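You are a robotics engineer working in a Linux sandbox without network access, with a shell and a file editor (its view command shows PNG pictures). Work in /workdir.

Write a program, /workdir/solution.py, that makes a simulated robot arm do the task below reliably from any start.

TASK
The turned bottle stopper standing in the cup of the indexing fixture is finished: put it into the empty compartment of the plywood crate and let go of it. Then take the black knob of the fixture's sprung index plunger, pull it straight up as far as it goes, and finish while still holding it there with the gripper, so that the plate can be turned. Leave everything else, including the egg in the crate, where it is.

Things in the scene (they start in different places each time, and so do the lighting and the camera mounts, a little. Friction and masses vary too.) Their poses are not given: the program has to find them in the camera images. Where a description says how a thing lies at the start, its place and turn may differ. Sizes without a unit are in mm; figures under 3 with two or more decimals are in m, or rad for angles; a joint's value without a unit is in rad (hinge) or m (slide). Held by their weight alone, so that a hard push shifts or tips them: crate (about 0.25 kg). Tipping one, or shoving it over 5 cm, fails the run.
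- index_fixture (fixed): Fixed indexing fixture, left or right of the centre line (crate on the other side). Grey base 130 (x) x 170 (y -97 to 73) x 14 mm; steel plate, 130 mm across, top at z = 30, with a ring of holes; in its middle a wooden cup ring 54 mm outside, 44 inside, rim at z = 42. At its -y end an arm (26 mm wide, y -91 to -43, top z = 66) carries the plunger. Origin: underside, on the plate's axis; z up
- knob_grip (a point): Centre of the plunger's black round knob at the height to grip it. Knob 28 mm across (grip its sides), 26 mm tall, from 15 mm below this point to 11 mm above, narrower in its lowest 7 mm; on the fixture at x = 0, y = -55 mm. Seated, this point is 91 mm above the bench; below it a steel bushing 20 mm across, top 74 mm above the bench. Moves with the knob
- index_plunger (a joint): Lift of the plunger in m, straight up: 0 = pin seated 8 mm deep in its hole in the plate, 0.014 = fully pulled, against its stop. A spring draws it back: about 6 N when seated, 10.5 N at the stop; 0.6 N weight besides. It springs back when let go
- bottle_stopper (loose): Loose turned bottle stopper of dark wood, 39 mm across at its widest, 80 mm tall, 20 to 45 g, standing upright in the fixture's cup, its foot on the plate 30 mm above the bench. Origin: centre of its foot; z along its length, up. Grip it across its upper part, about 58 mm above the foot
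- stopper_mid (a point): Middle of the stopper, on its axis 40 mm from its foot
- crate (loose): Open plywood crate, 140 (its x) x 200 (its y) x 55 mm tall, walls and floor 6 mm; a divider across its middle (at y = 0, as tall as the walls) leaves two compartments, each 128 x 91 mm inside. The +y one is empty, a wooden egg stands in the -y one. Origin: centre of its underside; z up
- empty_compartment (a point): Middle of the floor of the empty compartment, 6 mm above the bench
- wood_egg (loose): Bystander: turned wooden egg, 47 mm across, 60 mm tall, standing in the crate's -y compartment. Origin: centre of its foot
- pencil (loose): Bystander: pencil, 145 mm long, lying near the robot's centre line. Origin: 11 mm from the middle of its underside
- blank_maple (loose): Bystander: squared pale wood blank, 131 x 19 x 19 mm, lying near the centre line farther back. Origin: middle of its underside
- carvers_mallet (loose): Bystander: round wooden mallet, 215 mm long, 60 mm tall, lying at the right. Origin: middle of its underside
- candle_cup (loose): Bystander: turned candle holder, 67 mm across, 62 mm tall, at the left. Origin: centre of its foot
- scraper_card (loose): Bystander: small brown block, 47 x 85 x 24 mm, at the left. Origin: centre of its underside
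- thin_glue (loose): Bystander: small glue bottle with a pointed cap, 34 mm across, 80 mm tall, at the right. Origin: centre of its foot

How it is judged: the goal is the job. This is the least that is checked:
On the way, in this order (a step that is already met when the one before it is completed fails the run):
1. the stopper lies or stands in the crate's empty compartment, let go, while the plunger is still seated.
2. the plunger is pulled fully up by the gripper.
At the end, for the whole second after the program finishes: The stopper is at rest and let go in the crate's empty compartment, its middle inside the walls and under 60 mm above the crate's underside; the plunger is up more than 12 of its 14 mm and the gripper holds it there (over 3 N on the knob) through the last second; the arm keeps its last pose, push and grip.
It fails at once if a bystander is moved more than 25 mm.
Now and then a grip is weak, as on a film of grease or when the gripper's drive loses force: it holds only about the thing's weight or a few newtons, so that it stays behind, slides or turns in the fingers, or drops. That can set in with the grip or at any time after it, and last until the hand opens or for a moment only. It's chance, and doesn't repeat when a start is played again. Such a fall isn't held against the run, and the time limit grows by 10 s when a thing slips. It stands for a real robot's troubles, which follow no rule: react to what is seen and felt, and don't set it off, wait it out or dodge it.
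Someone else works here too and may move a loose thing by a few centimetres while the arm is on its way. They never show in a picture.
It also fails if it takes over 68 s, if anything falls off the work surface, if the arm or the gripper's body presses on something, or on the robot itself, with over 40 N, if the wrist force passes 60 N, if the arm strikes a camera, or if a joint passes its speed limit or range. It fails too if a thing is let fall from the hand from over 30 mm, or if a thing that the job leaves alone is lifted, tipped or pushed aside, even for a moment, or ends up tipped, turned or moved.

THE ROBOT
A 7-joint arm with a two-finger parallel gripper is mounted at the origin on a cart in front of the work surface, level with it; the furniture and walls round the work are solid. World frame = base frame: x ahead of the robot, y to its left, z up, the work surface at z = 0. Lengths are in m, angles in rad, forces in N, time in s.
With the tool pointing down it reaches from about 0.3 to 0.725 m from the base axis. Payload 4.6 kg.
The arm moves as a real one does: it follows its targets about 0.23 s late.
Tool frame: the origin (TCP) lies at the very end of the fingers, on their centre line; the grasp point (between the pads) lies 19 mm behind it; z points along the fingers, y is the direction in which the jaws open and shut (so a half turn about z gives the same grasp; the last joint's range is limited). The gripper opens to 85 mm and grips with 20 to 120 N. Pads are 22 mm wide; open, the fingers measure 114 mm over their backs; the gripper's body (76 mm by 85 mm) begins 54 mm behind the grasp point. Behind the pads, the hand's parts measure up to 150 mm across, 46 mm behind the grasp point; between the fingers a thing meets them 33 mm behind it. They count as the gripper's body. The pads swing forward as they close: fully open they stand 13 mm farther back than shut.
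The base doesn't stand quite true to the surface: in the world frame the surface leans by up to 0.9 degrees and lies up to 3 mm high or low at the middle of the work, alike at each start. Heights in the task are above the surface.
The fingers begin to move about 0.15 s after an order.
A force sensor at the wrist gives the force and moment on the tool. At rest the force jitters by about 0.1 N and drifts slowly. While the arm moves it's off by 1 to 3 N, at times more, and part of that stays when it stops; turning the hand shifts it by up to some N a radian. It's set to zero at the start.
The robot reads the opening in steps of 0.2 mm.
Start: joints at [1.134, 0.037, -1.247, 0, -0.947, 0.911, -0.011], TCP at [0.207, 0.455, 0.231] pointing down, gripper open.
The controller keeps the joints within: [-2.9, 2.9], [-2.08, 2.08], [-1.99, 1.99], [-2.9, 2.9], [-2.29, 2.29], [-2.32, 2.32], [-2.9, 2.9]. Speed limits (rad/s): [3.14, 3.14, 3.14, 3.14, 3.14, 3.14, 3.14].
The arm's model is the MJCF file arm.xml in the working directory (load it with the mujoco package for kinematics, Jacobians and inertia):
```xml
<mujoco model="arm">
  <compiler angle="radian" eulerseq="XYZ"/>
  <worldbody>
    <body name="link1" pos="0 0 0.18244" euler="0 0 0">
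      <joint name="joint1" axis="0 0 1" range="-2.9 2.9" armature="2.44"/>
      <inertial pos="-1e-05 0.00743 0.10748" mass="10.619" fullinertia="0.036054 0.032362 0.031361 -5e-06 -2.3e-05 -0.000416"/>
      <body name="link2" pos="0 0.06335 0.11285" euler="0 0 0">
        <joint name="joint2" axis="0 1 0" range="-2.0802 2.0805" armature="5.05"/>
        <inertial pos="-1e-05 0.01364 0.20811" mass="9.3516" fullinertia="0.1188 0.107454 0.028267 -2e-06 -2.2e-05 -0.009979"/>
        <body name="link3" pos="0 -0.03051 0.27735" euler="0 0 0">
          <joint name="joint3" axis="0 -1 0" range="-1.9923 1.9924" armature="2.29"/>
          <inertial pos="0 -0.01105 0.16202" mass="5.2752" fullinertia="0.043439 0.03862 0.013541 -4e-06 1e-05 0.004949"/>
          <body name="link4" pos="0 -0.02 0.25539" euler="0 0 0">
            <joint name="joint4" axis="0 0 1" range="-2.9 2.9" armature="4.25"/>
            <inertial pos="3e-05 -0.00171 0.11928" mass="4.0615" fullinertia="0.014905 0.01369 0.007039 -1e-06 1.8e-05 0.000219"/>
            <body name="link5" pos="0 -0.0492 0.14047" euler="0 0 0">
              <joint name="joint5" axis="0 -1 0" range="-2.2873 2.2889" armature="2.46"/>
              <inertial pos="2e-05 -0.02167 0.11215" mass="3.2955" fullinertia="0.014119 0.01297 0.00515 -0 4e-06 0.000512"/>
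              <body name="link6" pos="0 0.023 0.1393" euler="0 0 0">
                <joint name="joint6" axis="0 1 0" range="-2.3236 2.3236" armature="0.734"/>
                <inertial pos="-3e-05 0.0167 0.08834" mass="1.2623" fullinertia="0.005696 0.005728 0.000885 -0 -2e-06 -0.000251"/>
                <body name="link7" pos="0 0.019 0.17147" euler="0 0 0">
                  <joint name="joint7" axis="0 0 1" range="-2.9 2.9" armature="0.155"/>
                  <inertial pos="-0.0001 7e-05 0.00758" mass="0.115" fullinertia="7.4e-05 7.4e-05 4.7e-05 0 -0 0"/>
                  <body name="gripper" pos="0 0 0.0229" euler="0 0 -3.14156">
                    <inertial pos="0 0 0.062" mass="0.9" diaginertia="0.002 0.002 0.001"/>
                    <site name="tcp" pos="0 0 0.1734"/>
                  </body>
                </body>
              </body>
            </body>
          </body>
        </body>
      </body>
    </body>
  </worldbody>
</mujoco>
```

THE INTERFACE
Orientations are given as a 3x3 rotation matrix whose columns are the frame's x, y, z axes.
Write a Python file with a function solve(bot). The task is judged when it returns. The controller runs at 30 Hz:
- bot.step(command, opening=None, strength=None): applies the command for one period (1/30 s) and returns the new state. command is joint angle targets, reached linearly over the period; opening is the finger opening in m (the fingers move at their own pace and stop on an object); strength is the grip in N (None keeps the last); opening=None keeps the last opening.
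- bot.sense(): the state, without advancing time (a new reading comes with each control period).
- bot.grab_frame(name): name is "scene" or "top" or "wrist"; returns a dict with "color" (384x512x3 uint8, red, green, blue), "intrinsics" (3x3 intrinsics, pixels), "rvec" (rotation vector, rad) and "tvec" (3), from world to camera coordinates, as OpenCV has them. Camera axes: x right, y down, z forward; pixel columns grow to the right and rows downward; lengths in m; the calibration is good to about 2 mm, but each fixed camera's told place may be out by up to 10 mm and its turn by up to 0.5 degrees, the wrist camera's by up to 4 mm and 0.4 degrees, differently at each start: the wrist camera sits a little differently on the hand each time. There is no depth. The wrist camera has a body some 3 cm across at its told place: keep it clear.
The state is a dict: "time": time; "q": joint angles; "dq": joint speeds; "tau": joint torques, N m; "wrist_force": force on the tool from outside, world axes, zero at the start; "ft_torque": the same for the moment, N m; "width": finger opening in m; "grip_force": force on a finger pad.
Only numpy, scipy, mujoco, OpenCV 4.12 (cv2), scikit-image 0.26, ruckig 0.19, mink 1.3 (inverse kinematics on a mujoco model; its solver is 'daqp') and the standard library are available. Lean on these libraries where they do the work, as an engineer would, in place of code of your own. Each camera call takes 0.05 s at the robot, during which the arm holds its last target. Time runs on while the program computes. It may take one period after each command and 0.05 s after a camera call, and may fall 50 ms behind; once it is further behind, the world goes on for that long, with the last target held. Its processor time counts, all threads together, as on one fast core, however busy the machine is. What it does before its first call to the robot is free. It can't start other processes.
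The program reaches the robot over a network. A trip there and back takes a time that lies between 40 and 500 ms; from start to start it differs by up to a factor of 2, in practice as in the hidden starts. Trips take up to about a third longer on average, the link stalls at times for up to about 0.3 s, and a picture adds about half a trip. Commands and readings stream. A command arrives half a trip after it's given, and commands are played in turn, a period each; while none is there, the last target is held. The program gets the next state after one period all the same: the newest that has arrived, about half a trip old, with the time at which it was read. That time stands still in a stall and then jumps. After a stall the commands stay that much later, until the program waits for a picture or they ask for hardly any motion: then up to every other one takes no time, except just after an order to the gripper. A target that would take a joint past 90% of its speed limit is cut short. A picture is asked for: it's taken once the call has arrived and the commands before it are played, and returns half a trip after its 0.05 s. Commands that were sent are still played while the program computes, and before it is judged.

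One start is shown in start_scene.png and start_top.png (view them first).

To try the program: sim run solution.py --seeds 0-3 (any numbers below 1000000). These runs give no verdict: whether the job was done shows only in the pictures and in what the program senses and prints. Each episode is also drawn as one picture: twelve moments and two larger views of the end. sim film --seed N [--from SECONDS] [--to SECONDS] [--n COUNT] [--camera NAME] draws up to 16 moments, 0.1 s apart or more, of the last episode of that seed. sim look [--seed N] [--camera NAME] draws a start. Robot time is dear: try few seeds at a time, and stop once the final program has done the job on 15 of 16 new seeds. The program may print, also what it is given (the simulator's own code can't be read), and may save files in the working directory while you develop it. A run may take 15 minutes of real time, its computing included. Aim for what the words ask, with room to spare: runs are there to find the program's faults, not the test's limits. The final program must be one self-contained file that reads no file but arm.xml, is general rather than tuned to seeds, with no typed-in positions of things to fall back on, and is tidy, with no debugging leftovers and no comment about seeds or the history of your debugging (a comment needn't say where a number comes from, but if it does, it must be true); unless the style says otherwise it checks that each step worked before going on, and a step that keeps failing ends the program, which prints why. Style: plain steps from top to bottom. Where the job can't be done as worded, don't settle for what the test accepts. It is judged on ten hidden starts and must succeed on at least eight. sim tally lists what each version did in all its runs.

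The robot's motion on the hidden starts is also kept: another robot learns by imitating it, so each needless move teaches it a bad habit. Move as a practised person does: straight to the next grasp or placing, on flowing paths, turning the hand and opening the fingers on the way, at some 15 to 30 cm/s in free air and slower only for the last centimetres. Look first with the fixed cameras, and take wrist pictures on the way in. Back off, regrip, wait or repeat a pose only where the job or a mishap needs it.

```bash
cd /workdir; ls -la; sim --help; nproc
```

View /workdir/start_scene.png

View /workdir/start_top.png

```text
total 616
drwxr-xr-x  3 agent agent   4096 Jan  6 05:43 .
drwxr-xr-x 23 root  root    4096 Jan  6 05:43 ..
-rw-r--r--  1 agent agent   2422 Jan  1  1970 arm.xml
drwxr-xr-x  2 agent agent   4096 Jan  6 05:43 pics
-rw-r--r--  1 agent agent 348424 Jan  1  1970 start_scene.png
-rw-r--r--  1 agent agent 261855 Jan  1  1970 start_top.png
usage: sim [-h] {run,look,film,tally} ...

positional arguments:
  {run,look,film,tally}

options:
  -h, --help            show this help message and exit
4
```

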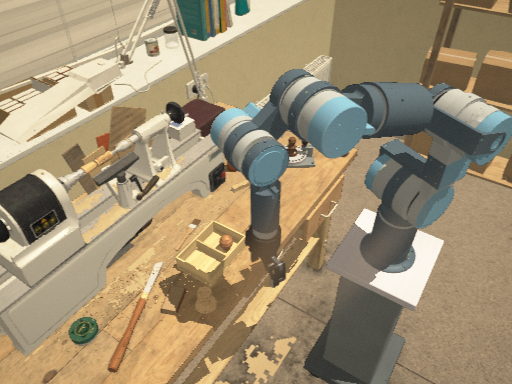

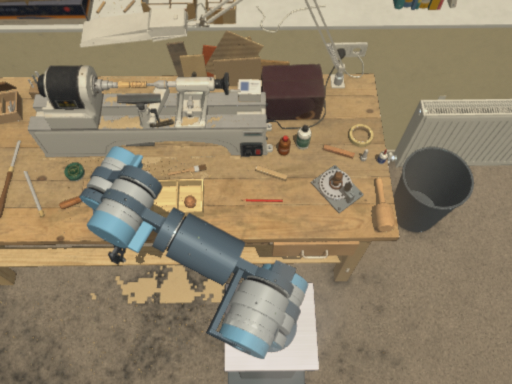

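```bash
cd /workdir; for c in run look film tally; do sim $c --help; done; ls pics; python -c "import sys;print(sys.version)"
```

```text
usage: sim run [-h] [--seeds SEEDS] [--film] program

positional arguments:
  program

options:
  -h, --help     show this help message and exit
  --seeds SEEDS
  --film
usage: sim look [-h] [--seed SEED] [--camera CAMERA]

options:
  -h, --help       show this help message and exit
  --seed SEED
  --camera CAMERA
usage: sim film [-h] [--seed SEED] [--from START] [--to STOP] [--n N]
                [--camera CAMERA]

options:
  -h, --help       show this help message and exit
  --seed SEED
  --from START
  --to STOP
  --n N
  --camera CAMERA
usage: sim tally [-h] [program]

positional arguments:
  program

options:
  -h, --help  show this help message and exit
3.13.15 (main, Aug  5 2026, 12:25:43) [GCC 15.3.0]
```

```bash
cd /workdir; for s in 0 1 2 3 4 5; do sim look --seed $s --camera top; done; sim look --seed 0 --camera wrist;sim look --seed 1; ls pics
```

```text
picture: /workdir/pics/look_1.png
picture: /workdir/pics/look_2.png
picture: /workdir/pics/look_3.png
picture: /workdir/pics/look_4.png
picture: /workdir/pics/look_5.png
picture: /workdir/pics/look_6.png
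picture: /workdir/pics/look_7.png
picture: /workdir/pics/look_8.png
look_1.png
look_2.png
look_3.png
look_4.png
look_5.png
look_6.png
look_7.png
look_8.png
```

```bash
cd /workdir; python -c "
import cv2,numpy as np
ims=[cv2.imread(f'pics/look_{i}.png') for i in range(1,9)]
print([i.shape for i in ims])
cv2.imwrite('m.png',np.vstack([np.hstack(ims[i:i+2]) for i in (0,2,4,6)]))"
```

View /workdir/m.png

```text
[(384, 512, 3), (384, 512, 3), (384, 512, 3), (384, 512, 3), (384, 512, 3), (384, 512, 3), (384, 512, 3), (384, 512, 3)]
```

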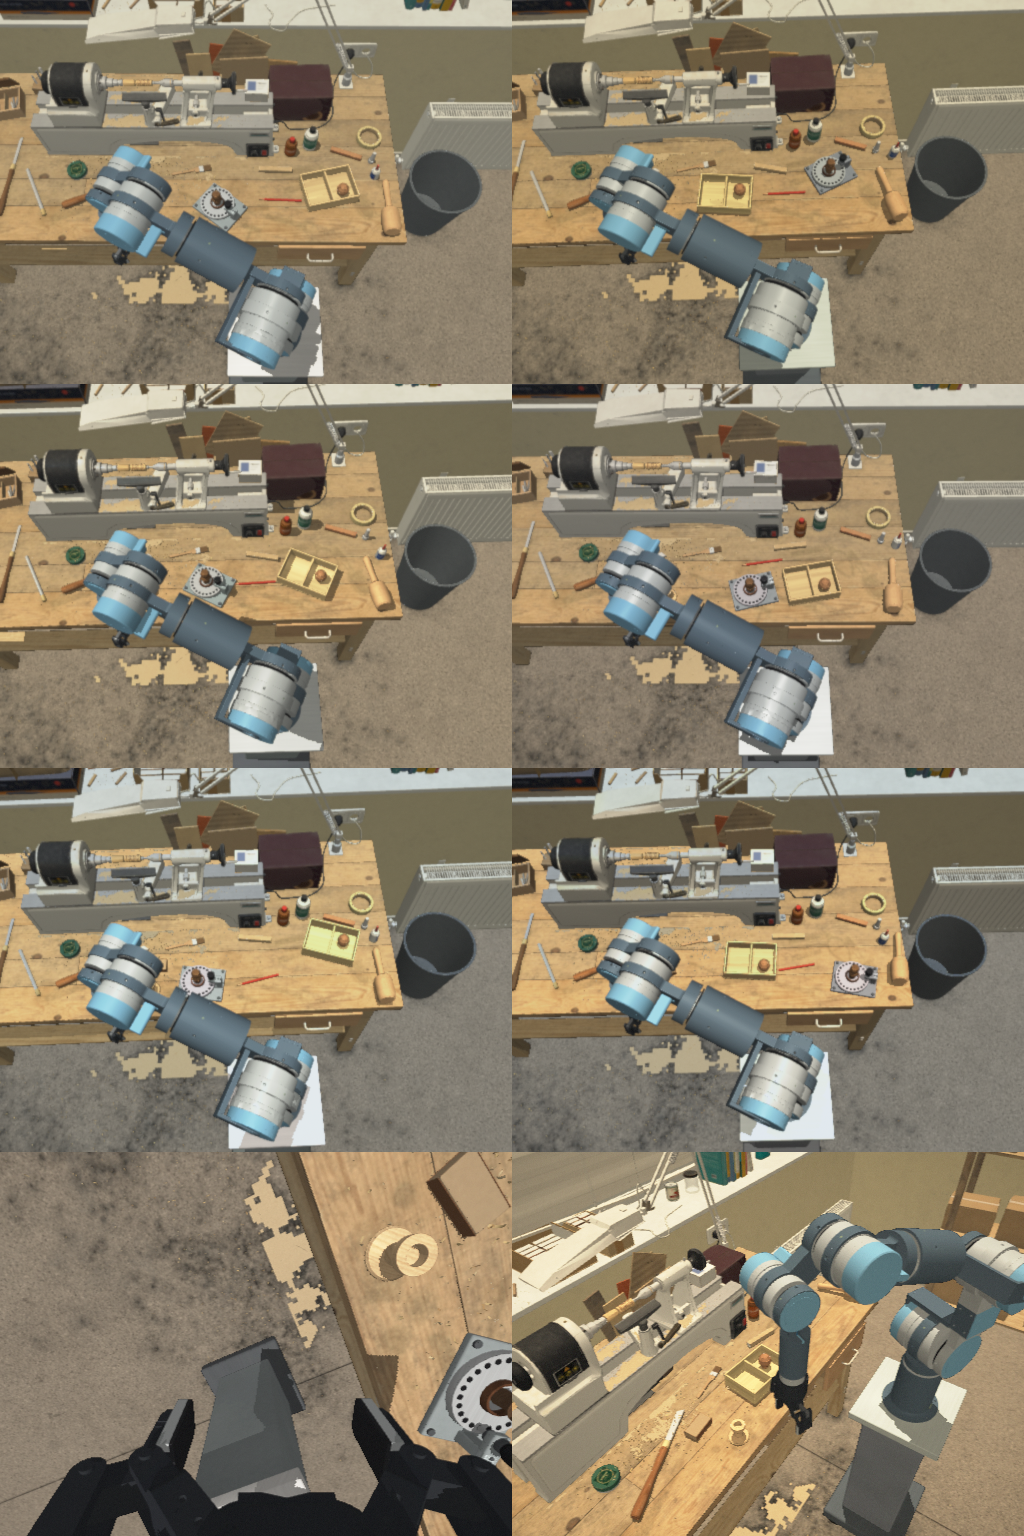

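```bash
cd /workdir; mkdir -p data; cat > probe.py <<'E'
import pickle,time,numpy as np,glob
def solve(bot):
    s=bot.sense(); print(s)
    d={'s':s}
    for n in ('top','scene','wrist'):
        d[n]=bot.grab_frame(n); print(n,bot.sense()['time'])
    k=len(glob.glob('/workdir/data/p*.pkl'))
    pickle.dump(d,open(f'/workdir/data/p{k}_{time.time_ns()}.pkl','wb'))
    for n in ('top','scene','wrist'): print(n,{k:np.round(v,4).tolist() for k,v in d[n].items() if k!='color'})
E
sim run probe.py --seeds 0-1; ls data pics
```

```text
seed 0: ran (1.92 s)
  peaks (forces smoothed over 0.04 s; joint_speed as a share of its limit): {'wrist_N': 0.03, 'joint_speed': 0.0}
  printed:
    {'time': 0.0, 'q': array([ 1.13369970e+00,  3.71279738e-02, -1.24720422e+00,  6.21176789e-05,
           -9.47191115e-01,  9.10687689e-01, -1.12921307e-02]), 'dq': array([-6.94042649e-04, -1.15705442e-03, -8.92550820e-05,  2.64400636e-05,
            1.54345160e-04,  8.89650843e-04,  1.43253354e-04]), 'tau': array([-4.93052478e-01, -5.51830467e+01,  4.82855802e+01, -2.53073206e+00,
            5.36445731e+00, -1.75012441e-02,  6.59214263e-03]), 'wrist_force': array([0., 0., 0.]), 'ft_torque': array([-0.00199518, -0.00129056, -0.00300107]), 'grip_force': 0.0, 'width': 0.08547}
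    top 0.15
    scene 0.375
    wrist 0.575
    top {'intrinsics': [[494.6765, 0.0, 250.2867], [0.0, 494.6765, 186.7985], [0.0, 0.0, 1.0]], 'rvec': [1.9709, -1.9752, 0.4572], 'tvec': [0.0814, 0.4948, 1.7022]}
    scene {'intrinsics': [[415.5143, 0.0, 256.8918], [0.0, 415.5143, 187.4407], [0.0, 0.0, 1.0]], 'rvec': [0.7271, -2.5868, 1.1285], 'tvec': [0.4298, 0.1874, 1.4076]}
    wrist {'intrinsics': [[277.3116, 0.0, 256.1332], [0.0, 277.3116, 186.6376], [0.0, 0.0, 1.0]], 'rvec': [-2.7528, 0.5947, 0.0994], 'tvec': [0.0065, 0.4316, 0.5438]}
seed 1: ran (1.9 s)
  peaks (forces smoothed over 0.04 s; joint_speed as a share of its limit): {'wrist_N': 0.03, 'joint_speed': 0.0}
  printed:
    {'time': 0.0, 'q': array([ 1.13370470e+00,  3.71325547e-02, -1.24721119e+00,  5.71421062e-05,
           -9.47189703e-01,  9.10700911e-01, -1.13020108e-02]), 'dq': array([-0.00060271, -0.00092511,  0.0011023 ,  0.00056673,  0.00023274,
            0.00041559,  0.00032218]), 'tau': array([-4.92085409e-01, -5.51758508e+01,  4.82890396e+01, -2.52216613e+00,
            5.37086734e+00, -1.47375094e-02,  6.47947398e-03]), 'wrist_force': array([0., 0., 0.]), 'ft_torque': array([ 0.00296148, -0.00677574,  0.00200467]), 'grip_force': 0.0, 'width': 0.08547}
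    top 0.1417
    scene 0.3667
    wrist 0.55
    top {'intrinsics': [[494.6765, 0.0, 250.2867], [0.0, 494.6765, 186.7985], [0.0, 0.0, 1.0]], 'rvec': [1.9421, -2.0153, 0.4324], 'tvec': [0.0913, 0.4566, 1.705]}
    scene {'intrinsics': [[415.5143, 0.0, 256.8918], [0.0, 415.5143, 187.4407], [0.0, 0.0, 1.0]], 'rvec': [0.7914, -2.5619, 1.1254], 'tvec': [0.4822, 0.2019, 1.4]}
    wrist {'intrinsics': [[277.3116, 0.0, 256.1332], [0.0, 277.3116, 186.6376], [0.0, 0.0, 1.0]], 'rvec': [-2.7528, 0.5947, 0.0994], 'tvec': [0.0065, 0.4316, 0.5438]}
2 run
data:
p0_1799214268882603296.pkl
p1_1799214268902631100.pkl

pics:
look_1.png
look_2.png
look_3.png
look_4.png
look_5.png
look_6.png
look_7.png
look_8.png
```

```bash
cd /workdir; cat > a.py <<'E'
import pickle,glob,cv2,numpy as np,mujoco
np.set_printoptions(precision=4,suppress=True)
m=mujoco.MjModel.from_xml_path('arm.xml');D=mujoco.MjData(m)
for f in sorted(glob.glob('data/p*')):
    d=pickle.load(open(f,'rb'))
    D.qpos[:]=d['s']['q'];mujoco.mj_kinematics(m,D)
    p=D.site_xpos[0];Rt=D.site_xmat[0].reshape(3,3);print(p,Rt)
    for n in ('top','scene','wrist'):
        R=cv2.Rodrigues(np.array(d[n]['rvec']))[0];c=-R.T@d[n]['tvec'];print(n,c,R[2],d[n].keys())
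    print(Rt.T@(c-p),Rt.T@R.T)
    cv2.imwrite('m.png',cv2.resize(d['top']['color'][120:270,140:420,::-1],None,fx=5,fy=5,interpolation=cv2.INTER_CUBIC))
E
python a.py
```

View /workdir/m.png

```text
[0.2064 0.4552 0.231 ] [[ 0.4131  0.9107 -0.0003]
 [ 0.9107 -0.4131 -0.0006]
 [-0.0006 -0.0001 -1.    ]]
top [-0.3013  0.0802  1.7398] [ 0.4213 -0.0032 -0.9069] dict_keys(['color', 'intrinsics', 'rvec', 'tvec'])
scene [-0.1004  1.012   1.095 ] [ 0.4118 -0.6096 -0.6773] dict_keys(['color', 'intrinsics', 'rvec', 'tvec'])
wrist [0.2356 0.5355 0.374 ] [-0.1342 -0.2961 -0.9457] dict_keys(['color', 'intrinsics', 'rvec', 'tvec'])
[ 0.0851 -0.0066 -0.143 ] [[ 0.0003 -0.9459 -0.3245]
 [ 1.      0.0003  0.0001]
 [-0.     -0.3245  0.9459]]
[0.2064 0.4552 0.231 ] [[ 0.4131  0.9107 -0.0003]
 [ 0.9107 -0.4131 -0.0005]
 [-0.0006 -0.0001 -1.    ]]
top [-0.296   0.0894  1.7473] [ 0.4357 -0.005  -0.9001] dict_keys(['color', 'intrinsics', 'rvec', 'tvec'])
scene [-0.1183  0.9925  1.0964] [ 0.3906 -0.6223 -0.6783] dict_keys(['color', 'intrinsics', 'rvec', 'tvec'])
wrist [0.2356 0.5355 0.374 ] [-0.1342 -0.2961 -0.9457] dict_keys(['color', 'intrinsics', 'rvec', 'tvec'])
[ 0.0851 -0.0066 -0.143 ] [[ 0.0003 -0.9459 -0.3245]
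 [ 1.      0.0003  0.0001]
 [-0.     -0.3245  0.9459]]
```

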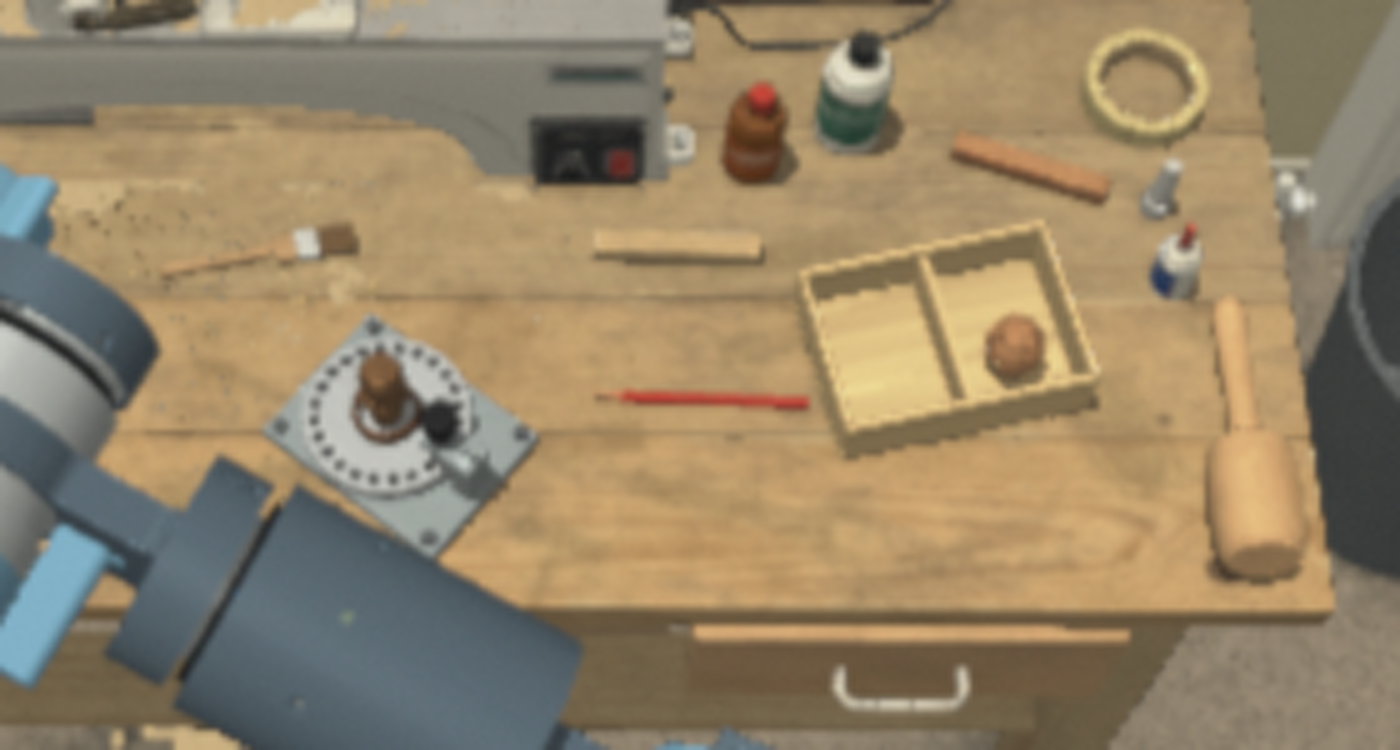

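```bash
cd /workdir; sed -i '/print/d' probe.py; cat > probe.py <<'E'
import pickle,glob
def solve(bot):
    d={'s':bot.sense()}
    for n in ('top','scene','wrist'): d[n]=bot.grab_frame(n)
    k=len(glob.glob('/workdir/data/p*.pkl'))
    pickle.dump(d,open(f'/workdir/data/p{k:02d}.pkl','wb'))
    print(k,bot.sense()['time'])
E
mv data/p0_* data/p00.pkl; mv data/p1_* data/p01.pkl; sim run probe.py --seeds 2-19 | grep -v -e peaks -e printed | paste - -; ls data
cat > a.py <<'E'
import pickle,glob,cv2,numpy as np
def rect(f,z,x0=.2,x1=.75,y0=-.55,y1=.55,r=.0022):
    X,Y=np.meshgrid(np.arange(x1,x0,-r),np.arange(y1,y0,-r),indexing='ij')
    P=np.stack([X,Y,X*0+z],-1)@cv2.Rodrigues(np.array(f['rvec']))[0].T+f['tvec']
    u=P@f['intrinsics'].T;u=(u[...,:2]/u[...,2:]).astype(np.float32)
    return cv2.remap(f['color'],u,None,cv2.INTER_CUBIC)
ims=[rect(pickle.load(open(f,'rb'))['top'],.03) for f in sorted(glob.glob('data/p*'))]
cv2.imwrite('m.png',np.vstack([np.hstack(ims[i:i+4]) for i in range(0,20,4)])[...,::-1])
E
python a.py
```

View /workdir/m.png

```text
seed 2: ran (1.89 s)	    5 0.5583
seed 3: ran (1.89 s)	    2 0.5417
seed 4: ran (1.7 s)	    3 0.375
seed 5: ran (1.93 s)	    4 0.6083
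seed 6: ran (1.72 s)	    6 0.4
seed 7: ran (1.76 s)	    7 0.425
seed 8: ran (1.85 s)	    8 0.5083
seed 9: ran (1.73 s)	    9 0.4
seed 10: ran (1.84 s)	    10 0.5
seed 11: ran (1.82 s)	    11 0.4917
seed 12: ran (1.71 s)	    12 0.3833
seed 13: ran (1.87 s)	    13 0.525
seed 14: ran (1.71 s)	    14 0.3833
seed 15: ran (1.86 s)	    17 0.5167
seed 16: ran (1.77 s)	    16 0.4333
seed 17: ran (1.86 s)	    15 0.5167
seed 18: ran (1.81 s)	    18 0.4667
seed 19: ran (1.99 s)	    19 0.65
18 run	
p00.pkl
p01.pkl
p02.pkl
p03.pkl
p04.pkl
p05.pkl
p06.pkl
p07.pkl
p08.pkl
p09.pkl
p10.pkl
p11.pkl
p12.pkl
p13.pkl
p14.pkl
p15.pkl
p16.pkl
p17.pkl
p18.pkl
p19.pkl
```

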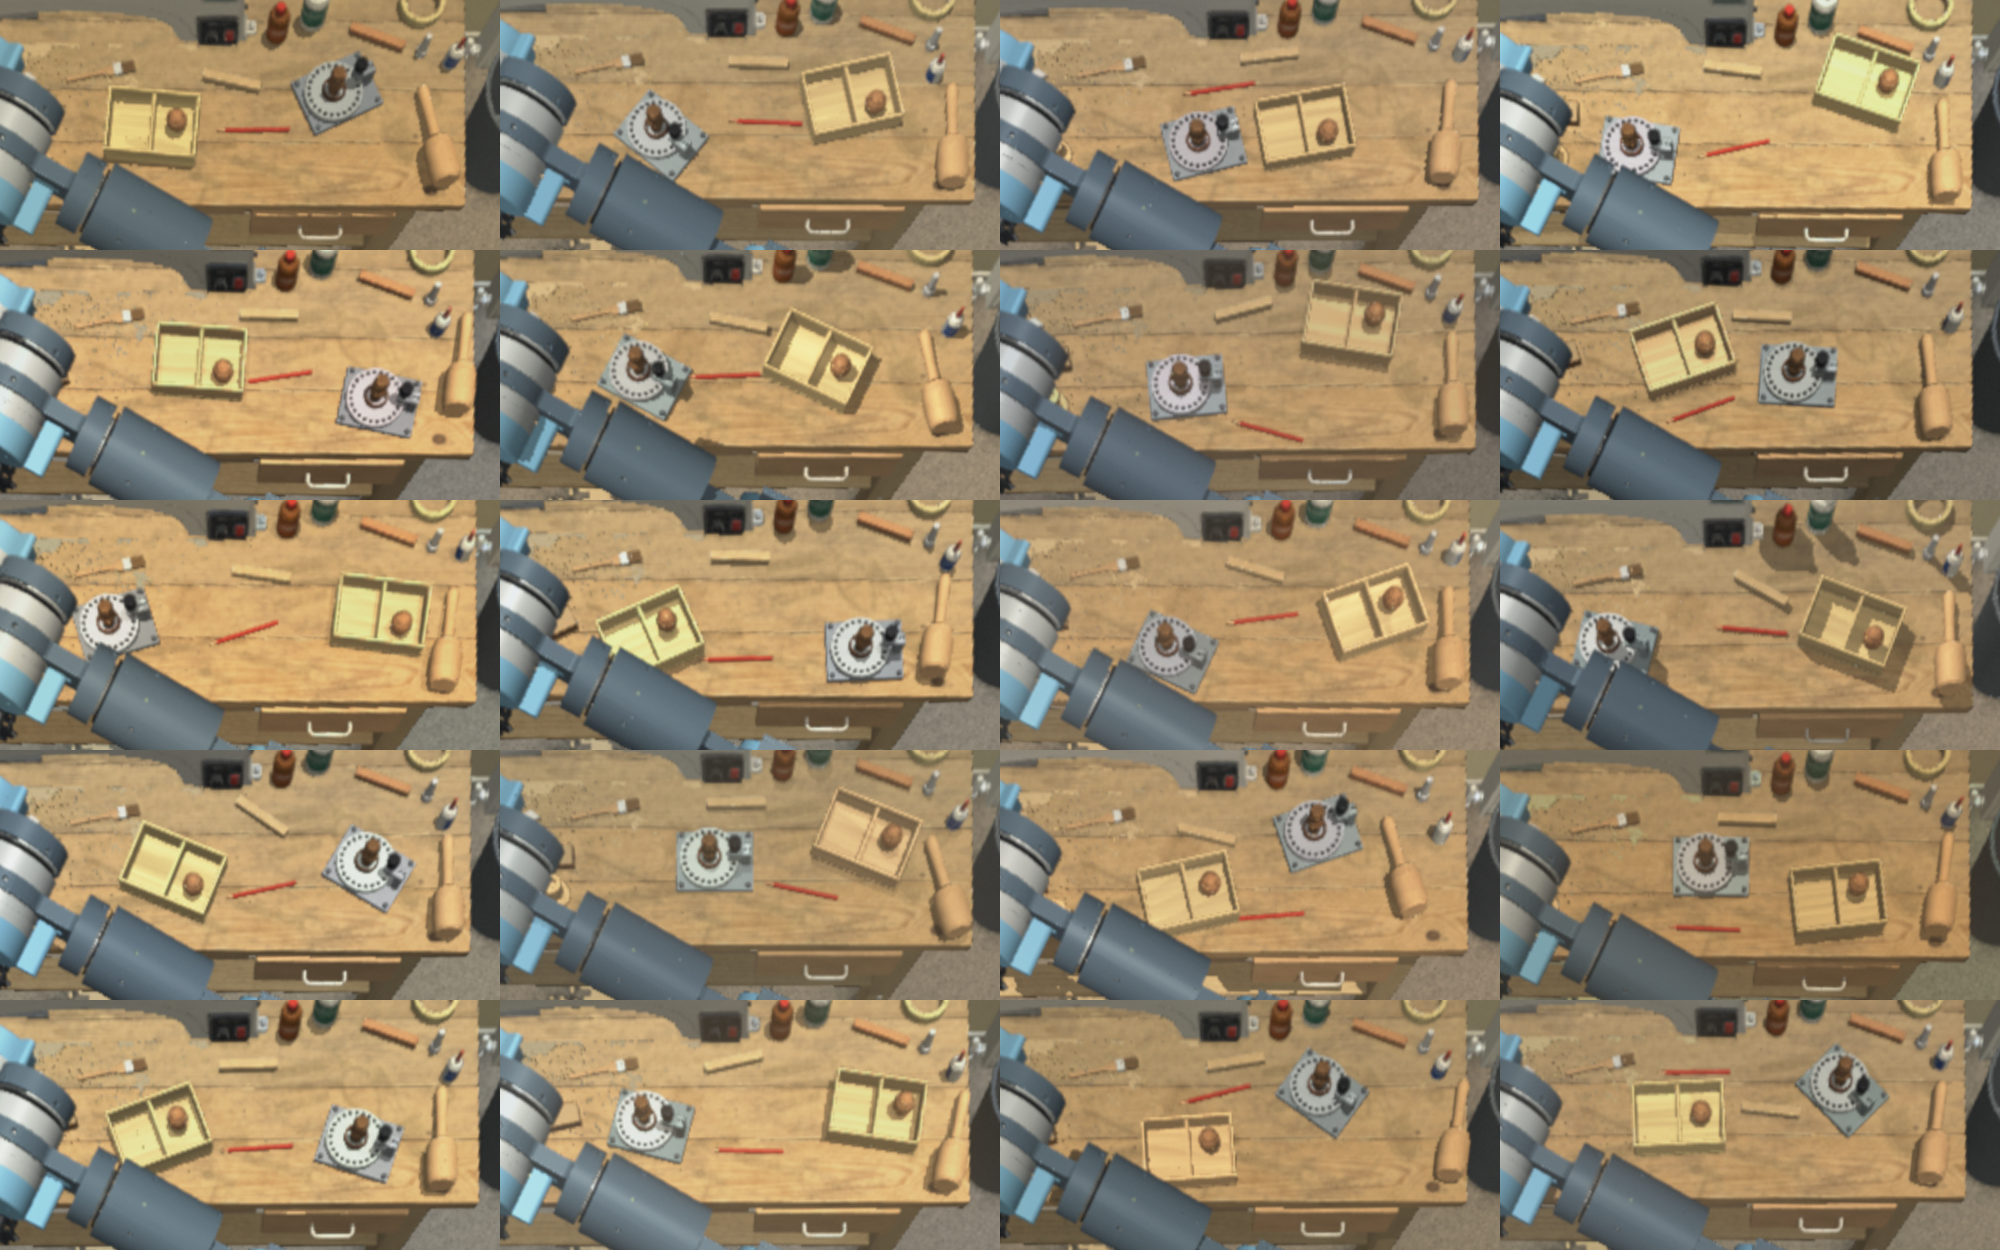

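```bash
cd /workdir; cat > vis.py <<'E'
import cv2, numpy as np
cv2.setNumThreads(1)

def rot2(a):
    return np.array([[np.cos(a), -np.sin(a)], [np.sin(a), np.cos(a)]])

def rotz(a):
    R = np.eye(3); R[:2, :2] = rot2(a); return R

class View:
    def __init__(self, frame):
        self.rgb = frame["color"]
        self.K = np.asarray(frame["intrinsics"], float)
        self.R = cv2.Rodrigues(np.asarray(frame["rvec"], float))[0]
        self.eye = -self.R.T @ np.asarray(frame["tvec"], float)
    def project(self, points):
        uvw = (np.asarray(points) - self.eye) @ (self.K @ self.R).T
        return uvw[..., :2] / uvw[..., 2:]
    def on_plane(self, pixels, z):
        pixels = np.asarray(pixels, float)
        rays = np.concatenate([pixels, np.ones_like(pixels[..., :1])], -1) @ np.linalg.inv(self.K).T @ self.R
        return self.eye + rays * (z - self.eye[2]) / rays[..., 2:]
    def plan(self, grid, z, image=None):
        A = np.array([[0, grid.cell, grid.origin[0]], [grid.cell, 0, grid.origin[1]], [0, 0, z]]) - np.outer(self.eye, [0, 0, 1])
        return cv2.warpPerspective(self.rgb if image is None else image, self.K @ self.R @ A, grid.shape[::-1], flags=cv2.INTER_LINEAR | cv2.WARP_INVERSE_MAP)

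class Grid:
    def __init__(self, centre, half, cell):
        self.cell = cell
        self.origin = np.asarray(centre[:2]) - half
        self.shape = tuple(int(n) for n in np.broadcast_to(2 * np.asarray(half) / cell + 1, 2))
    def world(self, index):
        return self.origin + self.cell * np.asarray(index)

BENCH = Grid((.48, 0), np.array([.27, .55]), .003)

def peak(score):
    return np.unravel_index(np.argmax(score), score.shape)

def spot_fixture(view, grid=BENCH):
    plan = view.plan(grid, .030)
    hsv = cv2.cvtColor(plan, cv2.COLOR_RGB2HSV).astype(np.float32)
    v = np.log(hsv[..., 2] + 10)
    n = int(.014 / grid.cell) | 1
    disc = cv2.getStructuringElement(cv2.MORPH_ELLIPSE, (n, n))
    holes = np.clip(cv2.morphologyEx(v, cv2.MORPH_BLACKHAT, disc), 0, .4)
    steel = (hsv[..., 1] < 60).astype(np.float32)
    k = np.arange(-int(.07 / grid.cell), int(.07 / grid.cell) + 1) * grid.cell
    r = np.hypot(*np.meshgrid(k, k))
    def band(a, b):
        m = ((r > a) & (r < b)).astype(np.float32); return m / m.sum()
    score = cv2.filter2D(holes * cv2.dilate(steel, disc), -1, band(.052, .058) - band(.040, .048)) * cv2.filter2D(steel, -1, band(.035, .064))
    xy = grid.world(peak(score))
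    yaws = np.radians(np.arange(-180, 180, 3))
    knob = np.c_[xy + .055 * np.c_[np.sin(yaws), -np.cos(yaws)], np.full(len(yaws), .098)]
    return xy, score
E
cat > a.py <<'E'
from vis import *
import pickle,glob,time
ims=[]
for f in sorted(glob.glob('data/p*')):
    v=View(pickle.load(open(f,'rb'))['top'])
    t=time.time();xy,s=spot_fixture(v);t=time.time()-t
    i=peak(s);m=s.max();cv2.circle(s,(int(i[1]),int(i[0])),15,0,-1)
    print(f,xy.round(3),m.round(3),s.max().round(3),round(t,3))
E
python a.py
```

```text
data/p00.pkl [0.48  0.548] 0.116 0.116 0.009
data/p01.pkl [0.471 0.206] 0.123 0.078 0.007
data/p02.pkl [0.441 0.113] 0.147 0.08 0.007
data/p03.pkl [0.432 0.26 ] 0.128 0.089 0.007
data/p04.pkl [ 0.429 -0.277] 0.121 0.082 0.007
data/p05.pkl [0.489 0.248] 0.105 0.104 0.007
data/p06.pkl [0.459 0.152] 0.114 0.092 0.007
data/p07.pkl [ 0.486 -0.094] 0.148 0.092 0.007
data/p08.pkl [0.48  0.311] 0.125 0.082 0.007
data/p09.pkl [ 0.429 -0.241] 0.123 0.095 0.007
data/p10.pkl [0.432 0.182] 0.102 0.079 0.007
data/p11.pkl [0.495 0.548] 0.097 0.084 0.007
data/p12.pkl [ 0.507 -0.253] 0.12 0.097 0.007
data/p13.pkl [0.516 0.089] 0.127 0.108 0.007
data/p14.pkl [0.498 0.548] 0.119 0.116 0.007
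data/p15.pkl [0.507 0.098] 0.105 0.083 0.007
data/p16.pkl [ 0.447 -0.232] 0.128 0.08 0.007
data/p17.pkl [0.504 0.548] 0.103 0.095 0.007
data/p18.pkl [ 0.564 -0.151] 0.114 0.11 0.007
data/p19.pkl [ 0.573 -0.196] 0.113 0.103 0.007
```

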